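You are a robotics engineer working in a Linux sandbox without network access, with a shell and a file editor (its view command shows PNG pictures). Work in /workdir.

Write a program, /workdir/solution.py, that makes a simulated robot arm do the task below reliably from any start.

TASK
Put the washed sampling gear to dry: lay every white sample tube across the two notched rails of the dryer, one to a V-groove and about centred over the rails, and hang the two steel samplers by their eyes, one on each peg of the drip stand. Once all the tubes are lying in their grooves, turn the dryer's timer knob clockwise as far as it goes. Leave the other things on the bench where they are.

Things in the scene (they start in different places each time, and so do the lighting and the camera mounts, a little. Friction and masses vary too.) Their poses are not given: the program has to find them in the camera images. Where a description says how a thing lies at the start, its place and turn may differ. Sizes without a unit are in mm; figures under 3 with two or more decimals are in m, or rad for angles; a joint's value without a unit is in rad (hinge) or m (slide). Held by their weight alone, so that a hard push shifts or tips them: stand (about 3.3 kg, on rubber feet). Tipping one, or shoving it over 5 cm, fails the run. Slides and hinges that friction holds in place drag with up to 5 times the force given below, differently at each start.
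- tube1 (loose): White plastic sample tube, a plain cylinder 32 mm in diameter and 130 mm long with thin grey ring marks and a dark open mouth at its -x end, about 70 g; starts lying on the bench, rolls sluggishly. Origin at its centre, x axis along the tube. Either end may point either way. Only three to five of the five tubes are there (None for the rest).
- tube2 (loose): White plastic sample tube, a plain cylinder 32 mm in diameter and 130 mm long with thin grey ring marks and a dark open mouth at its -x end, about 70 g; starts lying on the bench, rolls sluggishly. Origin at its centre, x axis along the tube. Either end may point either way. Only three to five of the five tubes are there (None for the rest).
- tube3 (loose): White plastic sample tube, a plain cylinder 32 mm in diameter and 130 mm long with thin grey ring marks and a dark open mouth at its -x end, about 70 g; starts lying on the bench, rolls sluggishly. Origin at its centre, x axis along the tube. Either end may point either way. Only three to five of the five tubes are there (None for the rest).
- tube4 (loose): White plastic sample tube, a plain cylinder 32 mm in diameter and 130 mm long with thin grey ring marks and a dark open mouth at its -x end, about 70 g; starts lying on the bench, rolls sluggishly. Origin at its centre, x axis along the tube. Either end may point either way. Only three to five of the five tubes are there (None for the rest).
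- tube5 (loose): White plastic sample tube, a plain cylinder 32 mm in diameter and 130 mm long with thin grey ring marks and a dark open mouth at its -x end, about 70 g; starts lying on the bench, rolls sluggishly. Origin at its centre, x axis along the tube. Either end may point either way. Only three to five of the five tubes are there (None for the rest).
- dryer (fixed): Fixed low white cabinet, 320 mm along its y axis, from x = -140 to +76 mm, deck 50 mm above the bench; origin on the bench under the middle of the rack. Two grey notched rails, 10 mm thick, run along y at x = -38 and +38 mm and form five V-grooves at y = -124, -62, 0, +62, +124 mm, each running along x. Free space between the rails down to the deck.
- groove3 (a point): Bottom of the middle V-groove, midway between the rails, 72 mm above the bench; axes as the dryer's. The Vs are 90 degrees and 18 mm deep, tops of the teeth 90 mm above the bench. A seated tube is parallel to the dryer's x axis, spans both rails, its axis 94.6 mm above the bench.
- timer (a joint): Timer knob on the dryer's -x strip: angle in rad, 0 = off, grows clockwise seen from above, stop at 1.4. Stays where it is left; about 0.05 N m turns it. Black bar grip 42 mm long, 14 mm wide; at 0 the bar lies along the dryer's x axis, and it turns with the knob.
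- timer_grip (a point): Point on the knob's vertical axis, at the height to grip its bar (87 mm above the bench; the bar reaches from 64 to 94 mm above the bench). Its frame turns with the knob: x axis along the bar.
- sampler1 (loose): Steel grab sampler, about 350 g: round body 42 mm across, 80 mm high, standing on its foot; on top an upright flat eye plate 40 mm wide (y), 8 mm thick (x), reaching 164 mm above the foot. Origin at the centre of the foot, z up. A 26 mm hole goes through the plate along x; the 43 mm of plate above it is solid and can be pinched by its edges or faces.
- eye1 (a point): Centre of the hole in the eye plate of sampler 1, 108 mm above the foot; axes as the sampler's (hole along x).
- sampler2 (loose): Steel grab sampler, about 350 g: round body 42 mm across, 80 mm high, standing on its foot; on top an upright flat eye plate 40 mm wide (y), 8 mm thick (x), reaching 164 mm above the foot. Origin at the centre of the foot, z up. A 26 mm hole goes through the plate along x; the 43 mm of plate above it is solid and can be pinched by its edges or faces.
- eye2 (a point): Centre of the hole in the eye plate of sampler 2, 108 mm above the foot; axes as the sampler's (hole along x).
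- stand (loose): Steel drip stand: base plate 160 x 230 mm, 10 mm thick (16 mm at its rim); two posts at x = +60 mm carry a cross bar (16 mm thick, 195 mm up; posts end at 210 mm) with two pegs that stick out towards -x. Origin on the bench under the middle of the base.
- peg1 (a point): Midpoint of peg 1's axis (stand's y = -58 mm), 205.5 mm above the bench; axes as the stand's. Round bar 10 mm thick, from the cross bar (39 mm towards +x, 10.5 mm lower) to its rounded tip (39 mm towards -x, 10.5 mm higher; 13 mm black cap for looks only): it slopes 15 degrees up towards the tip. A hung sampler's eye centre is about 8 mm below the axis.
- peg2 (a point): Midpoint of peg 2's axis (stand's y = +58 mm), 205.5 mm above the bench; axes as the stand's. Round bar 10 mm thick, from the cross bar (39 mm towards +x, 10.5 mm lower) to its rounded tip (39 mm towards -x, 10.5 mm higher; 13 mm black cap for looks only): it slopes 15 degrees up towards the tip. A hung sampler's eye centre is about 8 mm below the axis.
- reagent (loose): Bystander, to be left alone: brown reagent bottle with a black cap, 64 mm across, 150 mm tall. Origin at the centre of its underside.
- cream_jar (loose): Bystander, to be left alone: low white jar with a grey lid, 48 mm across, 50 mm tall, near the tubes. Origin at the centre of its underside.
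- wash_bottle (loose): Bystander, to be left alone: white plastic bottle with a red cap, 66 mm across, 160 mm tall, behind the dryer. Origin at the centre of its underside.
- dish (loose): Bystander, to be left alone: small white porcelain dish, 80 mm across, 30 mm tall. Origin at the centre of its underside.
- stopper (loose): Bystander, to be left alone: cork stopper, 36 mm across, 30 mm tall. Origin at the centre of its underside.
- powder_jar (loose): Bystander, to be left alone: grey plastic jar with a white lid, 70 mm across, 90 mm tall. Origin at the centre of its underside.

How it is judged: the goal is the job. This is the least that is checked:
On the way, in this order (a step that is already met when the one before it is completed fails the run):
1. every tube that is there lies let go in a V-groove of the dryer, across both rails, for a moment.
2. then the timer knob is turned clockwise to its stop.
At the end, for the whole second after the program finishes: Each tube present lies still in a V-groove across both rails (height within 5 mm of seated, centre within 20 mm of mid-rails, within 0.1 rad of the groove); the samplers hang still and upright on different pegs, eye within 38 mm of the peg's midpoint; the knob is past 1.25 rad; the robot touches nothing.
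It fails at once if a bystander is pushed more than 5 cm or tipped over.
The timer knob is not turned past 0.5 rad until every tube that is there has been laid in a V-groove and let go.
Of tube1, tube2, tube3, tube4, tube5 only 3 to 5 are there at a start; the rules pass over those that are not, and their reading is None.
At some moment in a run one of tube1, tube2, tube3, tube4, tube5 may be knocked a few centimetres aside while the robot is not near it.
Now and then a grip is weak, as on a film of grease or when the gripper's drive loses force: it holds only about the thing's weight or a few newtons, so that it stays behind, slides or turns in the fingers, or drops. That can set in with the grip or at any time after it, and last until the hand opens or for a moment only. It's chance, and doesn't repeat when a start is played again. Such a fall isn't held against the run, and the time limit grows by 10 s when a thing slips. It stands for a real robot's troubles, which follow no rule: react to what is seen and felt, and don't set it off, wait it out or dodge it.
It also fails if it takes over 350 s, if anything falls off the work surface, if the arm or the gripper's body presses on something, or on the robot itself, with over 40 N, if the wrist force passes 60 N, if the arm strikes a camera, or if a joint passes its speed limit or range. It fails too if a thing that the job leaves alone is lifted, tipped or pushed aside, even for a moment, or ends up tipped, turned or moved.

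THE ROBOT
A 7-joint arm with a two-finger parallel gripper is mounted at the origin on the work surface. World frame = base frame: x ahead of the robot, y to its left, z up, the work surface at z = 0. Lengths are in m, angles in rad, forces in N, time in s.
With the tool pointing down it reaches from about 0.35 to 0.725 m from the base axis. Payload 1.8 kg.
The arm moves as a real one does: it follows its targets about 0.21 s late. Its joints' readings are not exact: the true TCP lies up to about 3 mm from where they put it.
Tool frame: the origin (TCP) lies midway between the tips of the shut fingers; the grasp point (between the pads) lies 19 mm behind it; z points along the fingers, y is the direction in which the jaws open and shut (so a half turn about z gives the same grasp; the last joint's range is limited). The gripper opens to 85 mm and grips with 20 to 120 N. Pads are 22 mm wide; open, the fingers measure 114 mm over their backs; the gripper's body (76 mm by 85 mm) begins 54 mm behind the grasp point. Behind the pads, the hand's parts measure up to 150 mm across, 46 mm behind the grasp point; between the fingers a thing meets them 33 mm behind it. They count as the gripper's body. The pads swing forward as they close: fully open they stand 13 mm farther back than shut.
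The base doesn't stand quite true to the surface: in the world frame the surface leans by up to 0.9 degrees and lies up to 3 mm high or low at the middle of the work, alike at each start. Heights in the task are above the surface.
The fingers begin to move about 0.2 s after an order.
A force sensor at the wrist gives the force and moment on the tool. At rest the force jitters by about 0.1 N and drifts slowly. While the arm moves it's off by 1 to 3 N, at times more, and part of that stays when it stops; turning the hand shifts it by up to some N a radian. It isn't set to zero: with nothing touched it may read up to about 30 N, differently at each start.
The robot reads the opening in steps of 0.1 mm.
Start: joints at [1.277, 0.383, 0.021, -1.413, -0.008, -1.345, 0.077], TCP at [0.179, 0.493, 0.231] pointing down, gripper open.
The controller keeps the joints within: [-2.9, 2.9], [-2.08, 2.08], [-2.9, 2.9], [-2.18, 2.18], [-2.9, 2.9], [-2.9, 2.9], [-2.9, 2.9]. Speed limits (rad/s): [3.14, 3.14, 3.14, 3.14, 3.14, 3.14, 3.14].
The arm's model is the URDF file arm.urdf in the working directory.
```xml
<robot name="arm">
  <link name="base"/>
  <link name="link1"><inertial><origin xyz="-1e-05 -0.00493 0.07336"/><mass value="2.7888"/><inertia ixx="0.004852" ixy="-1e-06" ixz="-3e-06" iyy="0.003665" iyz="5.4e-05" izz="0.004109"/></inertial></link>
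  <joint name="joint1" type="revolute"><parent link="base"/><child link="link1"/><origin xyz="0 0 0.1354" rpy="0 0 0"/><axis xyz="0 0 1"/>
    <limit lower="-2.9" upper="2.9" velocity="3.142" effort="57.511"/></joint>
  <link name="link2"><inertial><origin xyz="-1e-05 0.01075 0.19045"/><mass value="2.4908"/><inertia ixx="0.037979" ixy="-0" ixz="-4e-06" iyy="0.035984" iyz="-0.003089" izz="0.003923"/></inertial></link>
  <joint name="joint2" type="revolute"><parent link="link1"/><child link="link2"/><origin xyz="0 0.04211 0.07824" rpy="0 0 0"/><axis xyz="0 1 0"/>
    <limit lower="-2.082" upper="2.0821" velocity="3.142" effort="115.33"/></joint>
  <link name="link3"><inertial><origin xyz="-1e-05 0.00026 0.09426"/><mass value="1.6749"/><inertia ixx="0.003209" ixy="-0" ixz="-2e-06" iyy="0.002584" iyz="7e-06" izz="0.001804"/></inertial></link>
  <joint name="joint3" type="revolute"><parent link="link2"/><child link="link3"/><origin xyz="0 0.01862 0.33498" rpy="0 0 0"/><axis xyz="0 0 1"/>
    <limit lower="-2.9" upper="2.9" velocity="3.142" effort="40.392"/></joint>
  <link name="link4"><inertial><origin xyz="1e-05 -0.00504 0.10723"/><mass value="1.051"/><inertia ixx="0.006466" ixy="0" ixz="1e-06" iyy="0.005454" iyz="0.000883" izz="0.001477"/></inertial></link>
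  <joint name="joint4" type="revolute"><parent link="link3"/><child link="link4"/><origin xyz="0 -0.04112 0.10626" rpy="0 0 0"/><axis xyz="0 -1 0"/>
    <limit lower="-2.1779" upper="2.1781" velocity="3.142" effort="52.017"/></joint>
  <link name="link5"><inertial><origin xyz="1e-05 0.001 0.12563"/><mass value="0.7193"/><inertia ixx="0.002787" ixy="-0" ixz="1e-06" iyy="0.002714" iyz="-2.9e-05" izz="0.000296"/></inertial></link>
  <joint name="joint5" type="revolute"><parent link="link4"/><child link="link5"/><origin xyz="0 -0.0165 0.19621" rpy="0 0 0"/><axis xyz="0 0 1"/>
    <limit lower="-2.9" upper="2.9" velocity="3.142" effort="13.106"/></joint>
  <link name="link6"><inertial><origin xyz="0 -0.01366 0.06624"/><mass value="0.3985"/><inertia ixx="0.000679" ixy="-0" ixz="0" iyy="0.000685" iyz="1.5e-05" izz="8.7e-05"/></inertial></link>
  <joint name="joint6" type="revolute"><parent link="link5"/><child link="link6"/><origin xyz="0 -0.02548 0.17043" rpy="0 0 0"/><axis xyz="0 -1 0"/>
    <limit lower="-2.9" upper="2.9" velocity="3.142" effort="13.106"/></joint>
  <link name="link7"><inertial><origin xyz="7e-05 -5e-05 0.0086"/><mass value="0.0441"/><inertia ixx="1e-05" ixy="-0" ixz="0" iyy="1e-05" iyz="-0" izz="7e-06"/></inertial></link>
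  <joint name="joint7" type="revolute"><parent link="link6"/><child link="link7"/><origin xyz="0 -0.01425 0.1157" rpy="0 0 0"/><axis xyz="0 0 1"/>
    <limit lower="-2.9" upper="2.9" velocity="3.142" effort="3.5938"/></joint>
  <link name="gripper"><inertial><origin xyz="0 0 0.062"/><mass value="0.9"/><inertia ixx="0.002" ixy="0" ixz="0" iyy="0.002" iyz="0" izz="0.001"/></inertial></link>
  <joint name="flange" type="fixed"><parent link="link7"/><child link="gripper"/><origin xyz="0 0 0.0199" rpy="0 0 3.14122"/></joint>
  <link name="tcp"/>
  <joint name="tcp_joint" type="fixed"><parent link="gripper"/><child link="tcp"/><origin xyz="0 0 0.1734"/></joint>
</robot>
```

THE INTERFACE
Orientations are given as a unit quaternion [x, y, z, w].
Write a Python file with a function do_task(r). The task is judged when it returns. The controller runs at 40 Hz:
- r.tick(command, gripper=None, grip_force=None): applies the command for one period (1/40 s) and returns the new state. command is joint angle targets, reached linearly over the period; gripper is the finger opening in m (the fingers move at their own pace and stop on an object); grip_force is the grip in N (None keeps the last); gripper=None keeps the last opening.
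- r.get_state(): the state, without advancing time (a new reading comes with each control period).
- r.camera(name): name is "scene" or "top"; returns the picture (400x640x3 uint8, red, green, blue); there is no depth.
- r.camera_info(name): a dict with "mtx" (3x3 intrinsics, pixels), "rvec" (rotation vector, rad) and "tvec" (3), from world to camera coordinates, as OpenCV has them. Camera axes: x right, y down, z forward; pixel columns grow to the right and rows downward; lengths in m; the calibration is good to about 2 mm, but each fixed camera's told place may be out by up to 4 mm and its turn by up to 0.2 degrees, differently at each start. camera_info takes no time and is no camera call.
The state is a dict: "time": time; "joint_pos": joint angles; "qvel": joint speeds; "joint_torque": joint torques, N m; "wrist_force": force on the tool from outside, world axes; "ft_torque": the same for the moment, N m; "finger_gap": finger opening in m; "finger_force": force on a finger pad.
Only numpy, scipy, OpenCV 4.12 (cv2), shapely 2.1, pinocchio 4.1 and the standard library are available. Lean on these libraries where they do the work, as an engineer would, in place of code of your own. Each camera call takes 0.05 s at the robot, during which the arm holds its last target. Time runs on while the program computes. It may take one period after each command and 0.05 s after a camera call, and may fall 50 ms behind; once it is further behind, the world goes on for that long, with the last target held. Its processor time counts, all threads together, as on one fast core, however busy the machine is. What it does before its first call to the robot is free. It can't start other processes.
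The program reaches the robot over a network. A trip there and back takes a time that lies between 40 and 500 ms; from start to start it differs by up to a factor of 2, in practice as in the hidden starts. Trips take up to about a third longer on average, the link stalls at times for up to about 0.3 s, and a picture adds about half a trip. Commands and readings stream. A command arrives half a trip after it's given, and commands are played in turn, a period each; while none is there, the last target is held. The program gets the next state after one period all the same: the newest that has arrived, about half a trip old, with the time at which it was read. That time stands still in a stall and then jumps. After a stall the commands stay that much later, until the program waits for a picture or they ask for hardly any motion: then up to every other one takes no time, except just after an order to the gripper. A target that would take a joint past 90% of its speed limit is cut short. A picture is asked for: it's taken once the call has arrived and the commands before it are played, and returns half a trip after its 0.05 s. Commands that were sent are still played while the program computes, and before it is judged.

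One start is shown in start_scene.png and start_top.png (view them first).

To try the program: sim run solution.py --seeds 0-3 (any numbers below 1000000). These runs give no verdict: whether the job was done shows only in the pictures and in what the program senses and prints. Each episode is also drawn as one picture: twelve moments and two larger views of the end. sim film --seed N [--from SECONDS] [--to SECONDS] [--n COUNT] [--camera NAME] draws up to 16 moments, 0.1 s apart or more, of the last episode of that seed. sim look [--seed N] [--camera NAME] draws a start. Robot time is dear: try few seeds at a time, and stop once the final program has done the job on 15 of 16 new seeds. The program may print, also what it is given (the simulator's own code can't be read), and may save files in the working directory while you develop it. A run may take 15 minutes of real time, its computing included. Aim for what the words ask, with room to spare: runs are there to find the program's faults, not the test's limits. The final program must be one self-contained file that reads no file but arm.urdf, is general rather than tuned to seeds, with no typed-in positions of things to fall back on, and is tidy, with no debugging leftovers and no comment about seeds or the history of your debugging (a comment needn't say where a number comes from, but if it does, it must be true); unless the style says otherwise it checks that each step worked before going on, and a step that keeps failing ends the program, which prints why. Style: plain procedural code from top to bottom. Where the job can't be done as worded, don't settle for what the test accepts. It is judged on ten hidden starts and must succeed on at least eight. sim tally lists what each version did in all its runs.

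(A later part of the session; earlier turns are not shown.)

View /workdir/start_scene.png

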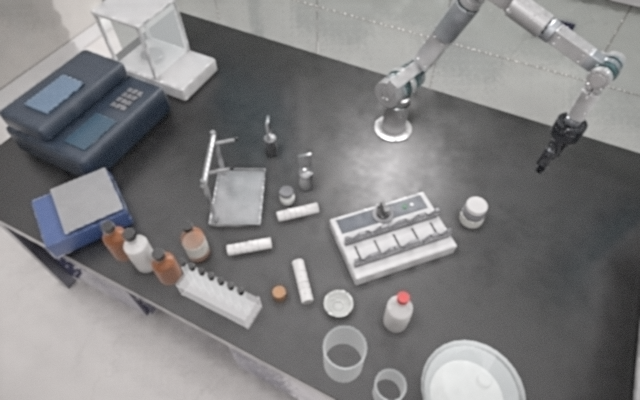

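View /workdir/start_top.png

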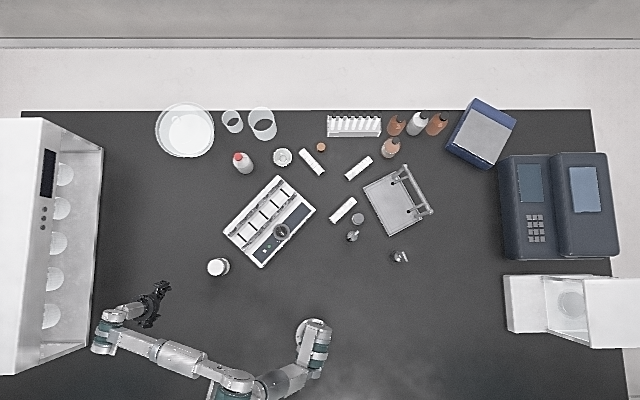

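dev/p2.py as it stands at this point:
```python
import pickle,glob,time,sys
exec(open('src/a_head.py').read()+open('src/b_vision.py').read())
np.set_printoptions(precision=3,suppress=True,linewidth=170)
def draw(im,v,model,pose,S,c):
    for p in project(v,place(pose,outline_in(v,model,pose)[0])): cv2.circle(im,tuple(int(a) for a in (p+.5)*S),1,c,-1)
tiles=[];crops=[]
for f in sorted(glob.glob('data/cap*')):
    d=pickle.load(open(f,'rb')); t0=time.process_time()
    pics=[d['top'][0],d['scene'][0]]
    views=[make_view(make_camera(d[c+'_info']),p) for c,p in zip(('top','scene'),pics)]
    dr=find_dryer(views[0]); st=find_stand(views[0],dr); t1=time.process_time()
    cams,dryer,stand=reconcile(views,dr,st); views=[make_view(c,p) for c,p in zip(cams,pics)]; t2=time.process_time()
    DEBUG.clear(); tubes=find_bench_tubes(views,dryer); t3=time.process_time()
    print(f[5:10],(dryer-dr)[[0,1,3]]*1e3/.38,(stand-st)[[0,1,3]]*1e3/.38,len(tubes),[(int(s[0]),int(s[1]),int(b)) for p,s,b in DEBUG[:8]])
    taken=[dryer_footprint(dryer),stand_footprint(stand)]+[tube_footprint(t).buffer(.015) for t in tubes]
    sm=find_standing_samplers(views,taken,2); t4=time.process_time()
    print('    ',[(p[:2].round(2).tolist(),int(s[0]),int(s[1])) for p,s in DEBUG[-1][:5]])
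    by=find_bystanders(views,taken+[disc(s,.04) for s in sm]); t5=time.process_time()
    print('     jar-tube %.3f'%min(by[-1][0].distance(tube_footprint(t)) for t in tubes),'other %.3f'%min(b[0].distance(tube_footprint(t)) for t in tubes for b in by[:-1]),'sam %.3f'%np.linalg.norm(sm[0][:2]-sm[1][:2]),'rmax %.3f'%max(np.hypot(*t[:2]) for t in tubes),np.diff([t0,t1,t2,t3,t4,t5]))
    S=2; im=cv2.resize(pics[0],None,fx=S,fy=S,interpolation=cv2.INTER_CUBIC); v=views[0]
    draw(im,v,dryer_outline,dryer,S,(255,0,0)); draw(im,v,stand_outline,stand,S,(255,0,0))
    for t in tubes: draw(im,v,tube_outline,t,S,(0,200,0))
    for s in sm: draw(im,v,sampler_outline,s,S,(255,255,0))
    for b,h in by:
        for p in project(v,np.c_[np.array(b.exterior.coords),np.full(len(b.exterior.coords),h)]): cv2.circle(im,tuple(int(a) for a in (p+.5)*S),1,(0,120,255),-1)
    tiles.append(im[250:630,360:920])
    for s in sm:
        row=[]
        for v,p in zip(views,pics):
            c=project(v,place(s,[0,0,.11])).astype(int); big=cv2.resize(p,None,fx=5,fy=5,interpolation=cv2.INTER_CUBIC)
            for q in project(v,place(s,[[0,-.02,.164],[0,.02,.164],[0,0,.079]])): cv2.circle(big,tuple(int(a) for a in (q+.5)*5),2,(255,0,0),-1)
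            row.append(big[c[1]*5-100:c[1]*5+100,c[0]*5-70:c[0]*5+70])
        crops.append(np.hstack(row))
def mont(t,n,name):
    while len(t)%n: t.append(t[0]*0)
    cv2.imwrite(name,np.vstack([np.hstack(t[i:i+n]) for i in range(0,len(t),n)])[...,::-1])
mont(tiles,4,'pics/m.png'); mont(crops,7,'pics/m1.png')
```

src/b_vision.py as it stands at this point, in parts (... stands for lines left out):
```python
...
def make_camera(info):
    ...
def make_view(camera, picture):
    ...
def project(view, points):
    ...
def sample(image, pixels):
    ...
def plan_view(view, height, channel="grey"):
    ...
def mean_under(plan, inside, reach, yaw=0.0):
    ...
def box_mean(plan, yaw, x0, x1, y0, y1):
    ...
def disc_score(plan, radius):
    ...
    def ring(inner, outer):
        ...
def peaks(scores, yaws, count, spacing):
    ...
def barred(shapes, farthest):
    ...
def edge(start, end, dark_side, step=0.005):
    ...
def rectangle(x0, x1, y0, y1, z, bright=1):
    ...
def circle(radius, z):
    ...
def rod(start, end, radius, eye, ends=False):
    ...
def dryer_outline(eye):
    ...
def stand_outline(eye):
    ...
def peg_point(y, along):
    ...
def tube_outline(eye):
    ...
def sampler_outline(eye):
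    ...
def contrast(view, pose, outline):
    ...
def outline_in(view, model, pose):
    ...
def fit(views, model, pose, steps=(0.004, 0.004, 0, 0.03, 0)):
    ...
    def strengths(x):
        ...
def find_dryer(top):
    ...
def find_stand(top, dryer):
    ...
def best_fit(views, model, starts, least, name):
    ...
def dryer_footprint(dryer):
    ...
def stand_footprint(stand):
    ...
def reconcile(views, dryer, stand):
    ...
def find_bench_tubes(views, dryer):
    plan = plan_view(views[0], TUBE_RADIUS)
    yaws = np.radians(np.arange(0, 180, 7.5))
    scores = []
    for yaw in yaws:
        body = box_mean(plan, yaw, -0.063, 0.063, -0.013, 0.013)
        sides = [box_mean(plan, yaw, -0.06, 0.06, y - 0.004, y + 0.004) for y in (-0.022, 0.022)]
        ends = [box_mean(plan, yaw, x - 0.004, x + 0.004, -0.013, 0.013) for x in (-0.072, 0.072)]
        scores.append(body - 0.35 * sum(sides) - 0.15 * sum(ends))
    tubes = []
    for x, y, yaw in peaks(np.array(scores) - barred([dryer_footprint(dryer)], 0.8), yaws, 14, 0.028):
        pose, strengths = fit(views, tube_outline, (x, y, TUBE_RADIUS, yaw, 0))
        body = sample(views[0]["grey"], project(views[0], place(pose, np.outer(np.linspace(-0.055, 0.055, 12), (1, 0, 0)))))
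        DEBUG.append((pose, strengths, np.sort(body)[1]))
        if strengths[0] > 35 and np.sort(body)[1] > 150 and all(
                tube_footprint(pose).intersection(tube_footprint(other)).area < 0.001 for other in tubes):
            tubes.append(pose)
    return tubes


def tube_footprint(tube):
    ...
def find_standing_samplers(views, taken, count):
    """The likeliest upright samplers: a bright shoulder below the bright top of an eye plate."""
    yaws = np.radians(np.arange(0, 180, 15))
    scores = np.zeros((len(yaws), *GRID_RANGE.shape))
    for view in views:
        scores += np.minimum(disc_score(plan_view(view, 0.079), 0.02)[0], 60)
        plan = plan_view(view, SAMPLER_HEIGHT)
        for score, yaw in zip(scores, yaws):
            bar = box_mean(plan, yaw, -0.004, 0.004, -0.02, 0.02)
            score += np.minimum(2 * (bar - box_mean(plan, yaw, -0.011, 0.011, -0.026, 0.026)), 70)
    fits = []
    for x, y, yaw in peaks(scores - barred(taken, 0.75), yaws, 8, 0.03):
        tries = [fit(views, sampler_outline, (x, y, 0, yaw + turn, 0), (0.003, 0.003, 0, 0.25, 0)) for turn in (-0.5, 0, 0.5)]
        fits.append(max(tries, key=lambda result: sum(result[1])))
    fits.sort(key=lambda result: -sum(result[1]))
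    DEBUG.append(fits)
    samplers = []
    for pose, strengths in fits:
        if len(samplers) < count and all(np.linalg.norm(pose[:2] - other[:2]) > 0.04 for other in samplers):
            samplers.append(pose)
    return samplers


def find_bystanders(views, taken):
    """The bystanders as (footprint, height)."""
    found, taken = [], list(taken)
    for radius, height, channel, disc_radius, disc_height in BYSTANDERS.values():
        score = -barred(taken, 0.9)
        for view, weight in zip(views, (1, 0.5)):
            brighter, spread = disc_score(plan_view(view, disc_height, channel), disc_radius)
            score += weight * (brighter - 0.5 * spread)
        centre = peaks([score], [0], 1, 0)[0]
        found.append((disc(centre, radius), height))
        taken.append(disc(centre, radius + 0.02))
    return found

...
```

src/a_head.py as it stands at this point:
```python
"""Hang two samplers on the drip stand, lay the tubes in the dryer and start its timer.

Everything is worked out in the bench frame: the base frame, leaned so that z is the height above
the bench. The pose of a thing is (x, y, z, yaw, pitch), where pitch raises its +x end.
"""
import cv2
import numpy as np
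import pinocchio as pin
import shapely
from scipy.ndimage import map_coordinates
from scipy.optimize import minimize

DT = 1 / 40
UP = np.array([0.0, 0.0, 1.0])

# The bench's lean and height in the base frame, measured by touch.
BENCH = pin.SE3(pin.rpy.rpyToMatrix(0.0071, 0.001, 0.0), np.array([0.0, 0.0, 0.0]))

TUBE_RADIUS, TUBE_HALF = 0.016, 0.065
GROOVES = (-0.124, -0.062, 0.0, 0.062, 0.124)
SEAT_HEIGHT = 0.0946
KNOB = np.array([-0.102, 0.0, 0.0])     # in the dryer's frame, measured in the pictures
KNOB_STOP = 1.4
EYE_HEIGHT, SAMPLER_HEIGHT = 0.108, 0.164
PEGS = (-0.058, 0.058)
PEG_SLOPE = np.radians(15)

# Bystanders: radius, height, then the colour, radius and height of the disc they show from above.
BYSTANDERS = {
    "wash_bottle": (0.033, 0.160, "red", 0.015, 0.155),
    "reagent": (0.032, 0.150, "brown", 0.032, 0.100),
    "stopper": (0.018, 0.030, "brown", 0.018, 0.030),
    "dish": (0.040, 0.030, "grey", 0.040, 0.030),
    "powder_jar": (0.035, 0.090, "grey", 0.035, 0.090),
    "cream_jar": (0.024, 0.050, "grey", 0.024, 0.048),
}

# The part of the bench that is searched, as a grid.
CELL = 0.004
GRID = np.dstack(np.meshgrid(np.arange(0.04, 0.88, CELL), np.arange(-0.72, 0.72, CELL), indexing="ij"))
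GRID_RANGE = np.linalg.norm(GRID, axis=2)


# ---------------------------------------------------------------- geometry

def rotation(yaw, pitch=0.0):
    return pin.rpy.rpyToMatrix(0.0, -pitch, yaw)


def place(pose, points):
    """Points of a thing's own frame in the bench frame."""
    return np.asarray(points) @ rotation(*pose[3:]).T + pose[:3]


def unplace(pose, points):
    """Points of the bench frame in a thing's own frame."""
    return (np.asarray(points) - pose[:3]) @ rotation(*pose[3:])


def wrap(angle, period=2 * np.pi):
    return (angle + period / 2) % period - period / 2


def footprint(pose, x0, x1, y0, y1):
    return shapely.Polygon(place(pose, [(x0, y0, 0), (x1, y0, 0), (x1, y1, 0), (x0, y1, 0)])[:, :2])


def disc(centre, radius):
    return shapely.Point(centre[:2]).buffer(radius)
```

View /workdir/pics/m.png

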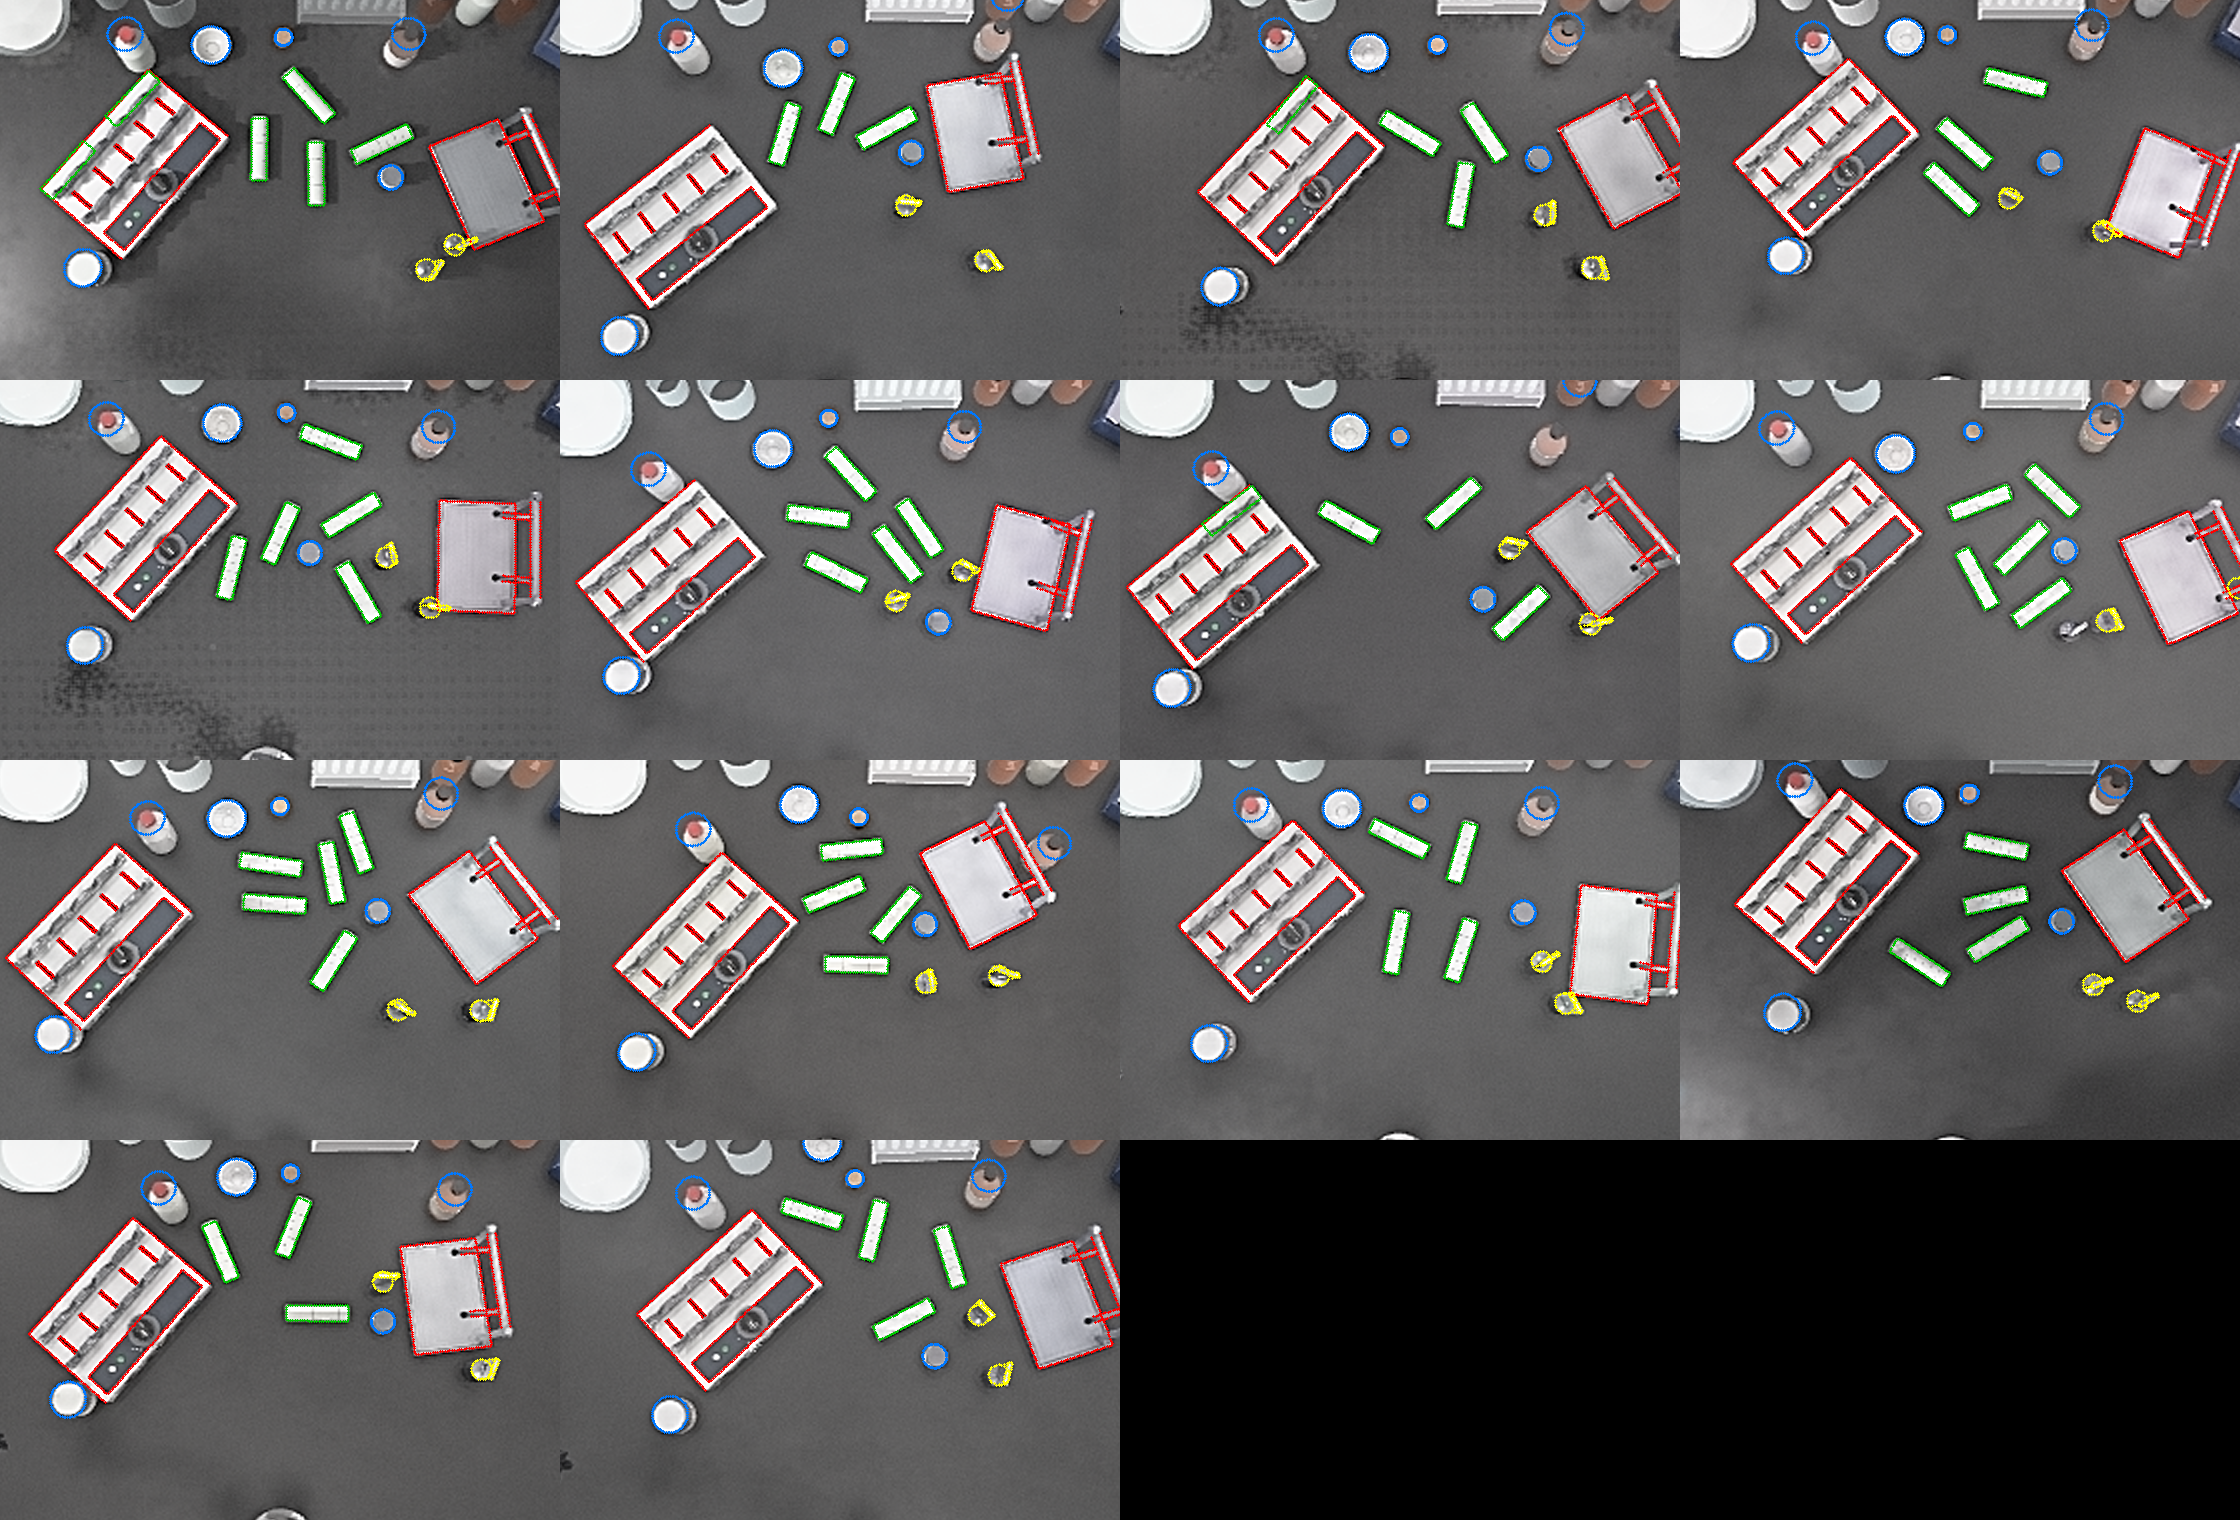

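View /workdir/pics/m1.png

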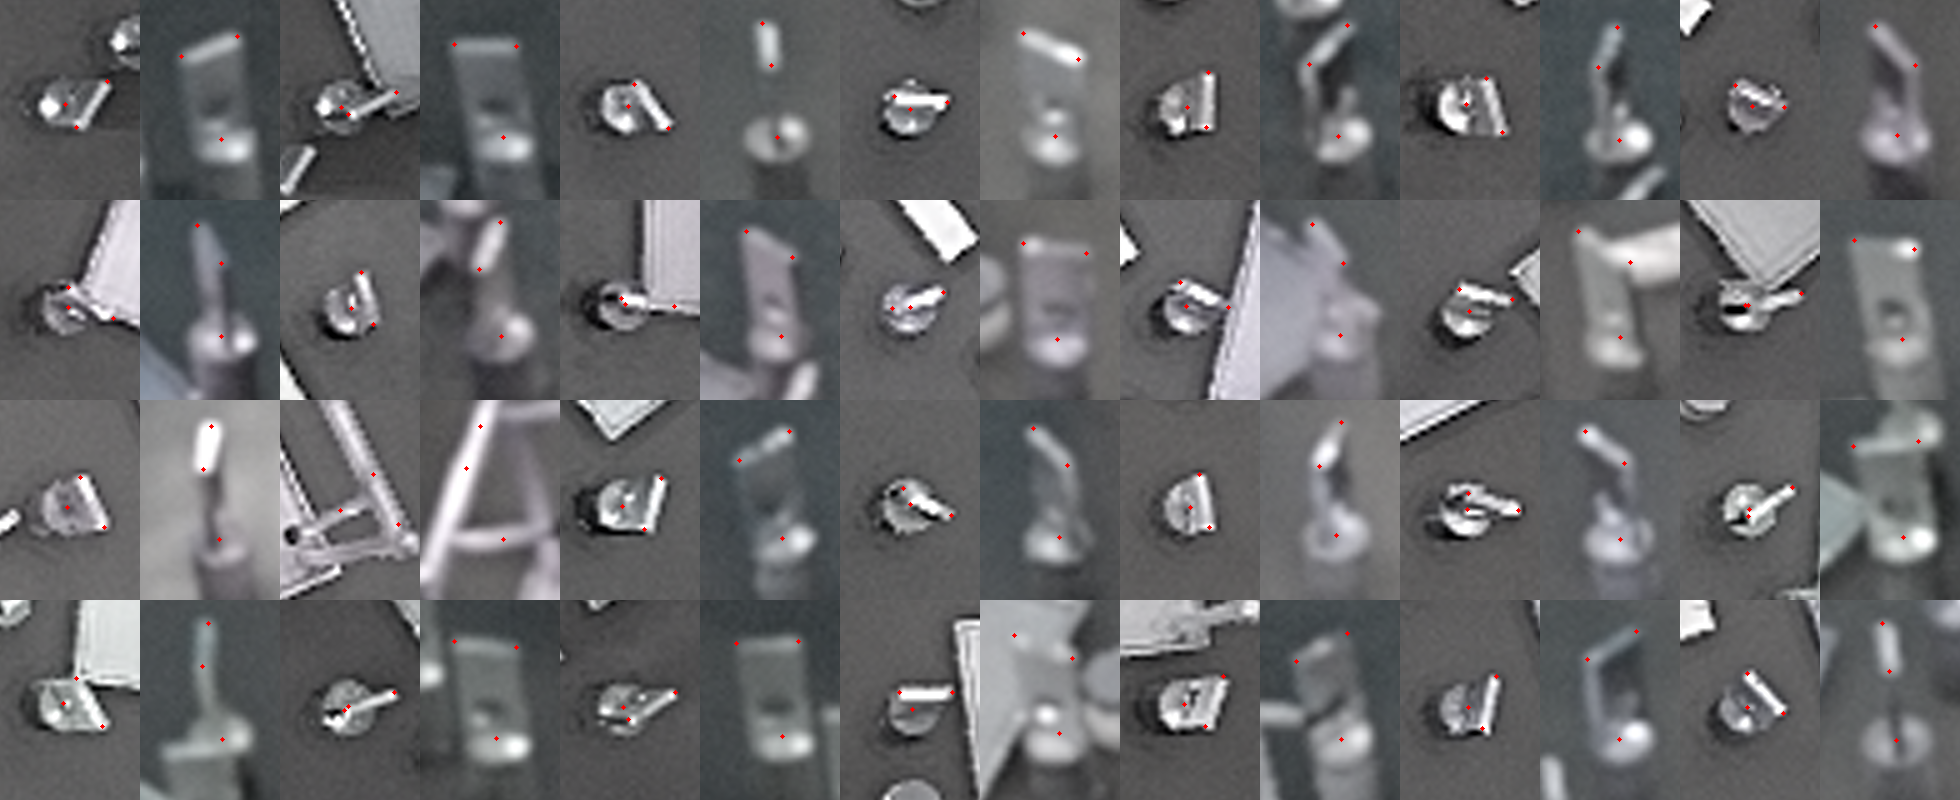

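```bash
cd /workdir; python3 - <<'E'
s=open('src/b_vision.py').read()
s=s.replace("barred([dryer_footprint(dryer)], 0.8), yaws, 14, 0.028)","barred([dryer_footprint(dryer).buffer(0.008)], 0.8), yaws, 16, 0.036)")
s=s.replace("        DEBUG.append((pose, strengths, np.sort(body)[1]))\n","")
s=s.replace("if strengths[0] > 35 and np.sort(body)[1] > 150 and all(","if strengths[0] > 52 and np.sort(body)[1] > 140 and all(")
s=s.replace("""    fits.sort(key=lambda result: -sum(result[1]))
    DEBUG.append(fits)
""","""    fits.sort(key=lambda result: -np.dot(result[1], (1, 0.6)))
    DEBUG.append(fits)
""")
i=s.index("def find_bystanders"); 
s=s[:i]+'''def find_bystander(views, name, taken):
    """A bystander as (footprint, height)."""
    radius, height, channel, disc_radius, disc_height = BYSTANDERS[name]
    score = -barred(taken, 0.85)
    for view, weight in zip(views, (1, 0.5)):
        brighter, spread = disc_score(plan_view(view, disc_height, channel), disc_radius)
        score += weight * (brighter - 0.5 * spread)
    return disc(peaks([score], [0], 1, 0)[0], radius), height


def survey(robot):
    """Find everything while the arm is still at its start. Returns the scene."""
    names = ("top", "scene")
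    pictures = [robot.camera(name) for name in names]
    views = [make_view(make_camera(robot.camera_info(name)), picture) for name, picture in zip(names, pictures)]
    dryer = find_dryer(views[0])
    cameras, dryer, stand = reconcile(views, dryer, find_stand(views[0], dryer))
    views = [make_view(camera, picture) for camera, picture in zip(cameras, pictures)]
    tubes = find_bench_tubes(views, dryer)
    taken = [dryer_footprint(dryer), stand_footprint(stand), footprint(stand, 0.08, 0.16, -0.13, 0.13)]
    taken += [tube_footprint(tube).buffer(0.01) for tube in tubes]
    bystanders = []
    for name in list(BYSTANDERS)[:-1]:
        bystanders.append(find_bystander(views, name, taken[:2] + taken[3:]))
        taken.append(bystanders[-1][0].buffer(0.025))
    samplers = find_standing_samplers(views, taken, 2)
    # The cream jar comes last because from above it looks much like a sampler.
    bystanders.append(find_bystander(views, "cream_jar", taken + [disc(pose, 0.04) for pose in samplers]))
    return {"cameras": cameras, "first_views": views, "dryer": dryer, "stand": stand, "bystanders": bystanders,
            "tubes": tubes, "tube_count": len(tubes), "samplers": samplers, "hung": []}


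DEBUG=[]
'''
open('src/b_vision.py','w').write(s)
s=open('dev/p2.py').read()
i=s.index("    views=[make_view(make_c"); j=s.index("    S=2;")
s=s[:i]+'''    class R:
        def camera(s,n): return d[n][0]
        def camera_info(s,n): return d[n+'_info']
    sc=survey(R()); views=sc['first_views']; dryer=sc['dryer']; stand=sc['stand']; tubes=sc['tubes']; sm=sc['samplers']; by=sc['bystanders']
    print(f[5:10],len(tubes),[(p[:2].round(2).tolist(),int(s[0]),int(s[1])) for p,s in DEBUG[-1][:4]],round(time.process_time()-t0,1))
'''+s[j:]
open('dev/p2.py','w').write(s)
E
cat > src/c_motion.py <<'E'
# ---------------------------------------------------------------- the arm
# The hand's pose is a position and a rotation matrix. `arm` holds the robot, its model, the last
# joint targets and the newest state.

def connect(robot):
    model = pin.buildModelFromUrdf("arm.urdf")
    state = robot.get_state()
    arm = {"robot": robot, "model": model, "data": model.createData(), "tcp": model.getFrameId("tcp"),
           "target": np.array(state["joint_pos"], float), "state": state}
    arm["home"] = hand_pose(arm)[0]
    return arm


def hand_pose(arm, joints=None):
    """The hand's pose for the given joint angles, by default for the last targets."""
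    pin.framesForwardKinematics(arm["model"], arm["data"], np.asarray(arm["target"] if joints is None else joints))
    frame = BENCH.actInv(arm["data"].oMf[arm["tcp"]])
    return frame.translation.copy(), frame.rotation.copy()


def pointing_down(yaw):
    """The hand pointing down, with its pads' width along yaw and its jaws closing across it."""
    return rotation(yaw) @ np.diag([1.0, -1.0, -1.0])


def azimuth(point):
    return np.arctan2(point[1], point[0])


def hand_yaw(point, yaw):
    """Of the two yaws that give the same grasp, the one nearer the middle of the last joint's range."""
    return azimuth(point) + wrap(yaw - azimuth(point), np.pi)


def lean_into_reach(position, turn):
    """Lean the hand just enough to keep the wrist where the elbow can put it."""
    axis = rotation(azimuth(position))[:, 1]
    for _ in range(200):
        stretch = np.linalg.norm(position - WRIST_LENGTH * turn[:, 2] - SHOULDER_HEIGHT * UP)
        excess = stretch - np.clip(stretch, 0.39, 0.798)
        if abs(excess) < 1e-5:
            break
        turn = pin.exp3(-axis * np.clip(3 * excess, -0.05, 0.05)) @ turn
    return turn


def solve_joints(arm, position, turn, joints):
    """Inverse kinematics from nearby joint angles. Joint 3 is left alone, which keeps the elbow up."""
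    turn = lean_into_reach(position, turn)
    joints = joints.copy()
    for _ in range(60):
        now, now_turn = hand_pose(arm, joints)
        error = np.r_[BENCH.rotation @ (position - now), BENCH.rotation @ pin.log3(turn @ now_turn.T)]
        if np.abs(error).max() < 1e-6:
            break
        jacobian = pin.computeFrameJacobian(arm["model"], arm["data"], joints, arm["tcp"], pin.LOCAL_WORLD_ALIGNED)
        jacobian[:, 2] = 0
        joints += jacobian.T @ np.linalg.solve(jacobian @ jacobian.T + 1e-5 * np.eye(6), error)
    if np.abs(error).max() > 1e-3 or np.any(np.abs(joints) > arm["model"].upperPositionLimit - 0.01):
        raise RuntimeError(f"the arm cannot reach {position.round(3)}")
    return joints


def tick(arm, joints=None, gap=None, force=None):
    if joints is not None:
        arm["target"] = joints
    arm["state"] = arm["robot"].tick(arm["target"], gripper=gap, grip_force=force)


def wait(arm, seconds):
    """Hold still for a span of the robot's own time. Returns the states read meanwhile."""
    states = [arm["state"]]
    while arm["state"]["time"] < states[0]["time"] + seconds:
        tick(arm)
        states.append(arm["state"])
    return states


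def settle(arm):
    """Wait until the arm has caught up with its targets, or has stopped against something."""
    start = arm["state"]["time"]
    while np.abs(arm["state"]["joint_pos"] - arm["target"]).max() > 0.0012:
        tick(arm)
        if arm["state"]["time"] > start + 1.5:
            break


def resting_load(arm):
    """The force and moment on the wrist with the arm at rest."""
    settle(arm)
    return np.mean([np.r_[state["wrist_force"], state["ft_torque"]] for state in wait(arm, 0.3)[4:]] or [load(arm)], axis=0)


def load(arm):
    return np.r_[arm["state"]["wrist_force"], arm["state"]["ft_torque"]]


def follow(arm, path, duration, stop=None, steady=False):
    """Follow path(u), u from 0 to 1. If stop() comes true, return to where that was and say so."""
    knots = np.linspace(0, 1, 31)
    joints = [arm["target"]]
    for u in knots[1:]:
        joints.append(solve_joints(arm, *path(u), joints[-1]))
    spline = CubicSpline(knots, joints)
    duration = max(duration, np.abs(spline(knots, 1)).max(), 0.3)
    count = int(np.ceil(duration / DT))
    for u in np.arange(1, count + 1) / count:
        tick(arm, spline(u if steady else u ** 3 * (10 - 15 * u + 6 * u * u)))
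        if stop and stop():
            reached = np.array(arm["state"]["joint_pos"])
            for left in (3, 2, 1):
                tick(arm, arm["target"] + (reached - arm["target"]) / left)
            return True
    return False


def move(arm, position, turn=None, speed=0.22, **options):
    """Move the hand in a straight line at the given mean speed."""
    start, start_turn = hand_pose(arm)
    spin = np.zeros(3) if turn is None else pin.log3(turn @ start_turn.T)
    distance = np.linalg.norm(position - start)
    duration = max(distance / speed, np.sqrt(distance / 0.25))
    return follow(arm, lambda u: (start + u * (position - start), pin.exp3(u * spin) @ start_turn), duration, **options)


def feel(arm, position, speed, limit, turn=None, rest=None):
    """Creep towards a position until something pushes back. Returns where that was, or None."""
    rest = resting_load(arm) if rest is None else rest
    heading = position - hand_pose(arm)[0]
    heading /= np.linalg.norm(heading)
    readings = []

    def pushed():
        readings.append((rest - load(arm))[:3] @ heading)
        return len(readings) > 1 and min(readings[-2:]) > limit

    if move(arm, position, turn, speed, stop=pushed, steady=True):
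        return hand_pose(arm)[0]
    start = arm["state"]["time"]
    while np.linalg.norm(hand_pose(arm, arm["state"]["joint_pos"])[0] - position) > 0.0003:
        tick(arm)
        if pushed():
            tick(arm, np.array(arm["state"]["joint_pos"]))
            return hand_pose(arm)[0]
        if arm["state"]["time"] > start + 1.2:
            break
    return None


def set_fingers(arm, gap, force=None, speed=0.15):
    """Move the fingers and wait until they arrive or stop on something. Returns their gap."""
    start = arm["state"]["finger_gap"]
    for step in np.linspace(start, gap, int(abs(gap - start) / (speed * DT)) + 2)[1:]:
        tick(arm, gap=step, force=force)
    ordered = arm["state"]["time"]
    while abs(arm["state"]["finger_gap"] - gap) > 0.0015 and arm["state"]["time"] < ordered + 1.5:
        gaps = [state["finger_gap"] for state in wait(arm, 0.2)]
        if np.ptp(gaps) < 0.0004 and abs(gaps[-1] - start) > 0.002:
            break
    return arm["state"]["finger_gap"]


def holding(arm, width):
    return abs(arm["state"]["finger_gap"] - width) < 0.004


# ---------------------------------------------------------------- keeping clear
# An obstacle is (footprint, height).

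def fixed_obstacles(scene):
    dryer, stand = scene["dryer"], scene["stand"]
    return scene["bystanders"] + [
        (dryer_footprint(dryer), 0.05), (footprint(dryer, -0.043, 0.043, -0.155, 0.155), 0.09),
        (disc(place(dryer, KNOB), 0.024), 0.094),
        (stand_footprint(stand), 0.016), (footprint(stand, 0.05, 0.07, -0.107, 0.107), 0.21),
        *[(footprint(stand, -0.024, 0.06, y - 0.006, y + 0.006), 0.222) for y in PEGS],
        *[(footprint(stand, -0.015, 0.065, y - 0.021, y + 0.021), 0.256) for y in scene["hung"]]]


def obstacles(scene, leave_out=None):
    found = fixed_obstacles(scene)
    for tube in scene["tubes"]:
        if tube is not leave_out:
            found.append((tube_footprint(tube), tube[2] + TUBE_RADIUS + TUBE_HALF * abs(np.sin(tube[4]))))
    for sampler in scene["samplers"]:
        if sampler is not leave_out:
            found.append((disc(sampler, 0.021), 0.08))
            found.append((footprint(sampler, -0.005, 0.005, -0.02, 0.02), SAMPLER_HEIGHT))
    return found


def hand_clearance(things, position, yaw, gap):
    """The least distance from the hand, pointing down, to any of the obstacles."""
    pose = np.r_[position, yaw, 0]
    shapes, heights = np.array([shape for shape, _ in things]), np.array([height for _, height in things])
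    least = 1.0
    # Layers of the hand: height above the fingertips, half thickness, half width.
    for rise, thick, wide in ((0, 0.011, gap / 2 + 0.015), (0.037, 0.016, gap / 2 + 0.024),
                              (0.046, 0.02, gap / 2 + 0.033), (0.068, 0.042, 0.07)):
        sideways = shapely.distance(footprint(pose, -thick, thick, -wide, wide), shapes)
        least = min(least, np.maximum(sideways, position[2] + rise - heights).min())
    return least


def travel(arm, things, position, turn, below=0.0, radius=0.085):
    """Go up, across and down to a pose, passing over the obstacles with `below` hanging from the hand."""
    start, start_turn = hand_pose(arm)
    ends = np.array([(np.hypot(*point[:2]), azimuth(point)) for point in (start, position)])
    first, last = rotation(-ends[0, 1]) @ start_turn, rotation(-ends[1, 1]) @ turn
    # The last joint must pass through the middle of its range rather than round the back.
    yaws = [azimuth(frame[:, 0]) for frame in (first, last)]
    leans = [pin.log3(frame @ pointing_down(yaw).T) for frame, yaw in zip((first, last), yaws)]

    def path(u, height=0.0):
        reach, bearing = ends[0] + u * (ends[1] - ends[0])
        frame = pin.exp3(leans[0] + u * (leans[1] - leans[0])) @ pointing_down(yaws[0] + u * (yaws[1] - yaws[0]))
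        return rotation(bearing) @ (reach, 0, height), rotation(bearing) @ frame

    track = shapely.LineString([path(u)[0][:2] for u in np.linspace(0, 1, 12)])
    height = max([start[2], position[2]] + [top + below + 0.02 for shape, top in things if shape.distance(track) < radius])
    if height > start[2] + 0.001:
        move(arm, np.r_[start[:2], height])
    follow(arm, lambda u: path(u, height), 0.5 + track.length / 0.45)
    if height > position[2] + 0.001:
        move(arm, position, turn)


def look(arm, scene):
    """Take the arm out of the way and return both cameras' views."""
    travel(arm, obstacles(scene), arm["home"], pointing_down(azimuth(arm["home"])))
    wait(arm, 0.2)
    return [make_view(camera, arm["robot"].camera(name)) for camera, name in zip(scene["cameras"], ("top", "scene"))]


E
cat > src/d_task.py <<'E'
# ---------------------------------------------------------------- samplers

def feel_for_peg(arm, scene):
    """Touch a peg from both sides and move the stand's pose sideways to where the arm feels it."""
    stand = scene["stand"]
    between = min((place(stand, peg_point(y, -0.012)) for y in PEGS), key=np.linalg.norm) - 0.013 * UP
    turn, side = pointing_down(hand_yaw(between, stand[3])), rotation(stand[3])[:, 1]
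    tick(arm, gap=0.034, force=40)
    travel(arm, obstacles(scene), between + 0.03 * UP, turn)
    if feel(arm, between, 0.02, 3) is not None:
        print("landed on peg")
    rest = resting_load(arm)
    play = arm["state"]["finger_gap"] / 2 - 0.005
    first = feel(arm, between + 0.026 * side, 0.004, 1.5, rest=rest)
    move(arm, first - (2 * play - 0.003) * side, speed=0.03)
    second = feel(arm, first - (2 * play + 0.006) * side, 0.003, 1.5)
    shift = ((first + second) / 2 - between) @ side
    print("peg shift", shift, "slack", (first - second) @ side - 2 * play)
    move(arm, between + shift * side)
    move(arm, between + shift * side + 0.035 * UP)
    stand[:3] += shift * side


def pick_sampler(arm, scene, sampler):
    things = obstacles(scene, sampler)
    position = np.r_[sampler[:2], SAMPLER_GRIP]
    above = np.r_[sampler[:2], SAMPLER_HEIGHT + 0.012]
    yaw = hand_yaw(position, sampler[3] + np.pi / 2)
    print("clear", hand_clearance(things, position, yaw, 0.038), hand_clearance(things, position, yaw + np.pi / 2, 0.06))
    tick(arm, gap=0.038)
    travel(arm, obstacles(scene), above, pointing_down(yaw))
    if feel(arm, position, 0.03, 4) is not None:
        print("blocked")
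        return False
    print("face", set_fingers(arm, 0, 60, 0.04))
    set_fingers(arm, 0.03)
    move(arm, above)
    tick(arm, gap=0.06)
    move(arm, above, pointing_down(hand_yaw(position, sampler[3])))
    if feel(arm, position, 0.03, 4) is not None:
        print("blocked")
        return False
    empty = resting_load(arm)
    print("edge", set_fingers(arm, 0.02, 80, 0.04))
    move(arm, position + 0.015 * UP, speed=0.03)
    print("weight", (resting_load(arm) - empty).round(2))
    return True


def hang_sampler(arm, scene, sampler, peg):
    stand = scene["stand"]

    def hand_at(along):
        return place(stand, peg_point(peg, along)) + (SAMPLER_GRIP - EYE_HEIGHT) * UP

    turn = pointing_down(hand_yaw(hand_at(0), stand[3]))
    things = [thing for thing in obstacles(scene, sampler) if thing[1] < 0.2]
    travel(arm, things, hand_at(-0.058), turn, SAMPLER_GRIP, 0.035)
    settle(arm)
    arm["robot"].camera("scene")
    rest = resting_load(arm)
    print("in", feel(arm, hand_at(-0.03), 0.009, 2.5, turn, rest))
    print("in", feel(arm, hand_at(-0.004), 0.02, 3, turn, rest))
    seat = feel(arm, hand_at(-0.004) - 0.015 * UP, 0.004, 2, turn)
    print("seat", None if seat is None else seat - hand_at(-0.004))
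    set_fingers(arm, 0.06, speed=0.05)
    move(arm, hand_at(-0.004) + 0.045 * UP, turn, 0.08)
    scene["hung"].append(peg)
    scene["samplers"] = [other for other in scene["samplers"] if other is not sampler]


# ---------------------------------------------------------------- tubes

def plan_tube_grasp(scene, tube):
    """The grasp with the most room around it: (merit, position, gap, offset along the tube)."""
    things = obstacles(scene, tube)
    options = []
    for along in np.arange(-0.048, 0.049, 0.008):
        for gap, aside in ((0.062, 0), (0.054, 0), (0.048, 0), (0.044, 0), (0.052, 0.004), (0.052, -0.004)):
            position = place(tube, (along, aside, 0)) - TUBE_GRIP * UP
            room = min(hand_clearance(things, position, tube[3], gap), gap / 2 - TUBE_RADIUS - abs(aside) + 0.002)
            options.append((room - 0.12 * abs(along), position, gap, along))
    return max(options, key=lambda option: option[0])


def lay_tube(arm, scene, tube, plan, groove):
    _, position, gap, along = plan
    print("tube", tube.round(3), plan)
    yaw = hand_yaw(position, tube[3])
    tick(arm, gap=gap)
    travel(arm, obstacles(scene), position + 0.035 * UP, pointing_down(yaw))
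    empty = resting_load(arm)
    if feel(arm, position, 0.025, 4, rest=empty) is not None:
        print("blocked")
        return
    print("gap", set_fingers(arm, 0.01, 40, 0.07))
    dryer = scene["dryer"]
    seat = place(dryer, (0, groove, SEAT_HEIGHT - TUBE_GRIP))
    seat_yaw = hand_yaw(seat, dryer[3])
    seat += along * np.cos(yaw - tube[3]) * rotation(seat_yaw)[:, 0]
    travel(arm, obstacles(scene, tube), seat + 0.02 * UP, pointing_down(seat_yaw), 0.015)
    print("weight", (resting_load(arm) - empty).round(2), arm["state"]["finger_gap"])
    touch = feel(arm, seat + 0.002 * UP, 0.012, 2.5)
    print("touch", None if touch is None else touch - seat)
    set_fingers(arm, 0.046, speed=0.05)
    move(arm, seat + 0.05 * UP)


def turn_knob(arm, scene):
    dryer = scene["dryer"]
    position = place(dryer, KNOB) + 0.074 * UP
    yaw = hand_yaw(position, dryer[3] - KNOB_STOP / 2) + KNOB_STOP / 2
    tick(arm, gap=0.036)
    travel(arm, obstacles(scene), position + 0.035 * UP, pointing_down(yaw))
    print("knob down", feel(arm, position, 0.02, 4))
    rest = resting_load(arm)
    print("knob", set_fingers(arm, 0, 30, 0.04), (resting_load(arm) - rest).round(2))
    follow(arm, lambda u: (position, pointing_down(yaw - 1.46 * u)), 5, steady=True)
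    print("knob", (resting_load(arm) - rest).round(2), arm["state"]["finger_gap"])
    set_fingers(arm, 0.03)
    move(arm, position + 0.06 * UP)


def do_task(r):
    arm = connect(r)
    scene = survey(r)
    feel_for_peg(arm, scene)
    for sampler, peg in zip(list(scene["samplers"]), PEGS):
        if pick_sampler(arm, scene, sampler):
            hang_sampler(arm, scene, sampler, peg)
    for groove in GROOVES[:scene["tube_count"]]:
        scene["tubes"] = find_bench_tubes(look(arm, scene), scene["dryer"])
        tube, plan = max(((tube, plan_tube_grasp(scene, tube)) for tube in scene["tubes"]), key=lambda pair: pair[1][0])
        lay_tube(arm, scene, tube, plan, groove)
    look(arm, scene)
    turn_knob(arm, scene)
    look(arm, scene)
E
sed -i 's/^from scipy.ndimage/from scipy.interpolate import CubicSpline\nfrom scipy.ndimage/; s/^TUBE_RADIUS, TUBE_HALF.*/SHOULDER_HEIGHT, WRIST_LENGTH = 0.2136, 0.309\n\n&/; s/^PEG_SLOPE.*/&\nTUBE_GRIP = 0.009       # fingertips below a held tube'"'"'s axis\nSAMPLER_GRIP = 0.124    # fingertips above a held sampler'"'"'s foot/' src/a_head.py
cat > dev/wrap.py <<'E'


_inner = do_task
def do_task(r):
    import pickle, os, builtins, traceback
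    log = {'ticks': [], 'pics': [], 'notes': [], 'info': {n: r.camera_info(n) for n in ('top', 'scene')}}
    class W:
        def tick(s, q, gripper=None, grip_force=None):
            st = r.tick(q, gripper, grip_force); log['ticks'].append((np.array(q), gripper, grip_force, st)); return st
        def get_state(s): return r.get_state()
        def camera(s, n):
            p = r.camera(n); log['pics'].append((n, r.get_state()['time'], p)); return p
        def camera_info(s, n): return r.camera_info(n)
    def say(*a):
        t = r.get_state()['time']; log['notes'].append((t, a)); builtins.print('%.1f' % t, *a)
    globals()['print'] = say
    np.set_printoptions(precision=4, suppress=True, linewidth=200)
    try:
        _inner(W())
    except Exception:
        builtins.print(traceback.format_exc())
    name = 'data/run%03d_%d.pkl' % (len([f for f in os.listdir('data') if f.startswith('run')]), int(abs(log['info']['top']['tvec'][0]) * 1e6))
    builtins.print(name); pickle.dump(log, open(name, 'wb'))
E
cat > dev/build.sh <<'E'
cd /workdir; cat src/a_head.py src/b_vision.py src/c_motion.py src/d_task.py > solution.py; cat solution.py dev/wrap.py > dev/logged.py
E
sh dev/build.sh; OMP_NUM_THREADS=1 python3 dev/p2.py; time sim run dev/logged.py --seeds 0
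```

```text
cap00 4 [([0.31, -0.32], 48, 31), ([0.35, -0.37], 46, 27), ([0.49, -0.24], 30, 0), ([0.13, 0.72], 29, 0)] 5.9
cap01 3 [([0.31, -0.31], 57, 36), ([0.42, -0.15], 58, 32), ([0.38, 0.14], 43, 0), ([0.44, 0.13], 35, 7)] 5.9
cap02 3 [([0.39, -0.27], 53, 33), ([0.29, -0.36], 44, 32), ([0.52, -0.05], 41, 0), ([0.45, 0.09], 40, 0)] 6.0
cap03 3 [([0.42, -0.13], 47, 30), ([0.36, -0.32], 32, 27), ([0.39, 0.22], 38, 0), ([0.13, 0.66], 33, 0)] 6.3
cap04 5 [([0.45, -0.24], 45, 41), ([0.36, -0.32], 38, 28), ([0.48, 0.11], 37, 9), ([0.51, -0.12], 39, 0)] 6.6
cap05 5 [([0.4, -0.14], 47, 24), ([0.46, -0.27], 44, 20), ([0.36, -0.22], 33, 0), ([0.62, -0.07], 19, 13)] 6.9
cap06 3 [([0.5, -0.22], 55, 23), ([0.35, -0.37], 42, 25), ([0.48, 0.19], 36, 5), ([0.56, -0.07], 37, 0)] 7.5
cap07 5 [([0.37, -0.32], 46, 24), ([0.35, -0.25], 46, 0), ([0.47, -0.11], 29, 4), ([0.14, 0.66], 31, 0)] 8.0
cap08 5 [([0.35, -0.4], 51, 31), ([0.35, -0.24], 47, 32), ([0.72, -0.14], 28, 13), ([0.56, 0.23], 20, 18)] 7.4
cap09 4 [([0.39, -0.19], 55, 32), ([0.4, -0.34], 49, 34), ([0.48, -0.09], 33, 3), ([0.5, -0.19], 32, 0)] 7.8
cap10 4 [([0.41, -0.29], 53, 29), ([0.33, -0.33], 48, 28), ([0.36, 0.29], 45, 0), ([0.51, 0.09], 38, 1)] 7.3
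cap11 4 [([0.37, -0.27], 45, 26), ([0.34, -0.35], 44, 26), ([0.54, 0.14], 33, 7), ([0.64, -0.03], 23, 8)] 6.8
cap12 3 [([0.52, -0.21], 58, 18), ([0.34, -0.4], 48, 26), ([0.12, 0.66], 32, 0), ([0.1, 0.71], 28, 0)] 6.9
cap13 4 [([0.35, -0.3], 54, 26), ([0.47, -0.26], 48, 32), ([0.47, 0.12], 38, 1), ([0.63, -0.19], 26, 8)] 8.0
seed 0: ran (149.87 s, 3.69 s of it while the program computed)
  peaks (forces smoothed over 0.04 s; joint_speed as a share of its limit): {'wrist_N': 8.88, 'joint_speed': 0.6}
  printed:
    16.6 peg shift 0.00039370483279337103 slack 0.0002160889504863213
    17.3 clear 0.10296485908720061 0.09093609553900621
    25.3 face 0.007316
    33.1 edge 0.038821999999999995
    34.5 weight [ 0.01 -0.15 -3.45 -0.01 -0.   -0.  ]
    40.6 in None
    42.4 in None
    45.3 seat [-0.0001 -0.001  -0.0076]
    46.8 clear 0.074 0.07682273256516829
    53.6 face 0.007906
    60.7 edge 0.038821999999999995
    62.0 weight [ 0.03  0.3  -4.61  0.01 -0.01  0.01]
    69.0 in None
    70.7 in None
    73.4 seat [ 0.     -0.0008 -0.007 ]
    79.9 tube [0.496 0.065 0.016 2.895 0.   ] (np.float64(0.017), array([0.4956, 0.0649, 0.007 ]), 0.062, np.float64(0.0))
    87.2 gap 0.03127
    90.0 weight [-2.99  7.48 -0.98  0.25  0.05  0.04] 0.03127
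    92.4 touch None
    97.0 tube [ 0.635 -0.01   0.016  2.787  0.   ] (np.float64(0.017), array([ 0.6351, -0.0099,  0.007 ]), 0.062, np.float64(0.0))
    104.0 gap 0.030562
    107.1 weight [-2.82  8.32 -0.64  0.27  0.03  0.04] 0.030562
    109.3 touch None
    113.6 tube [ 0.585 -0.116  0.016  2.097  0.   ] (np.float64(0.011240000000000002), array([ 0.5609, -0.0749,  0.007 ]), 0.062, np.float64(0.048))
    120.7 gap 0.030562
    124.0 weight [ 0.4  14.03 -0.46  0.41 -0.08  0.05] 0.030562
    126.0 touch [-0.      0.0001  0.0037]
    134.7 knob down None
    137.9 knob 0.013333999999999999 [-0.31 -0.4   2.77 -0.03  0.    0.01]
    144.8 knob [  4.5  -14.27   4.04  -0.95  -0.49   1.36] 0.013333999999999999
    data/run000_32816.pkl
seed 0 drawn, picture: /workdir/pics/film_16_0.png
1 run

real	6m40.104s
user	0m0.054s
sys	0m0.028s
```

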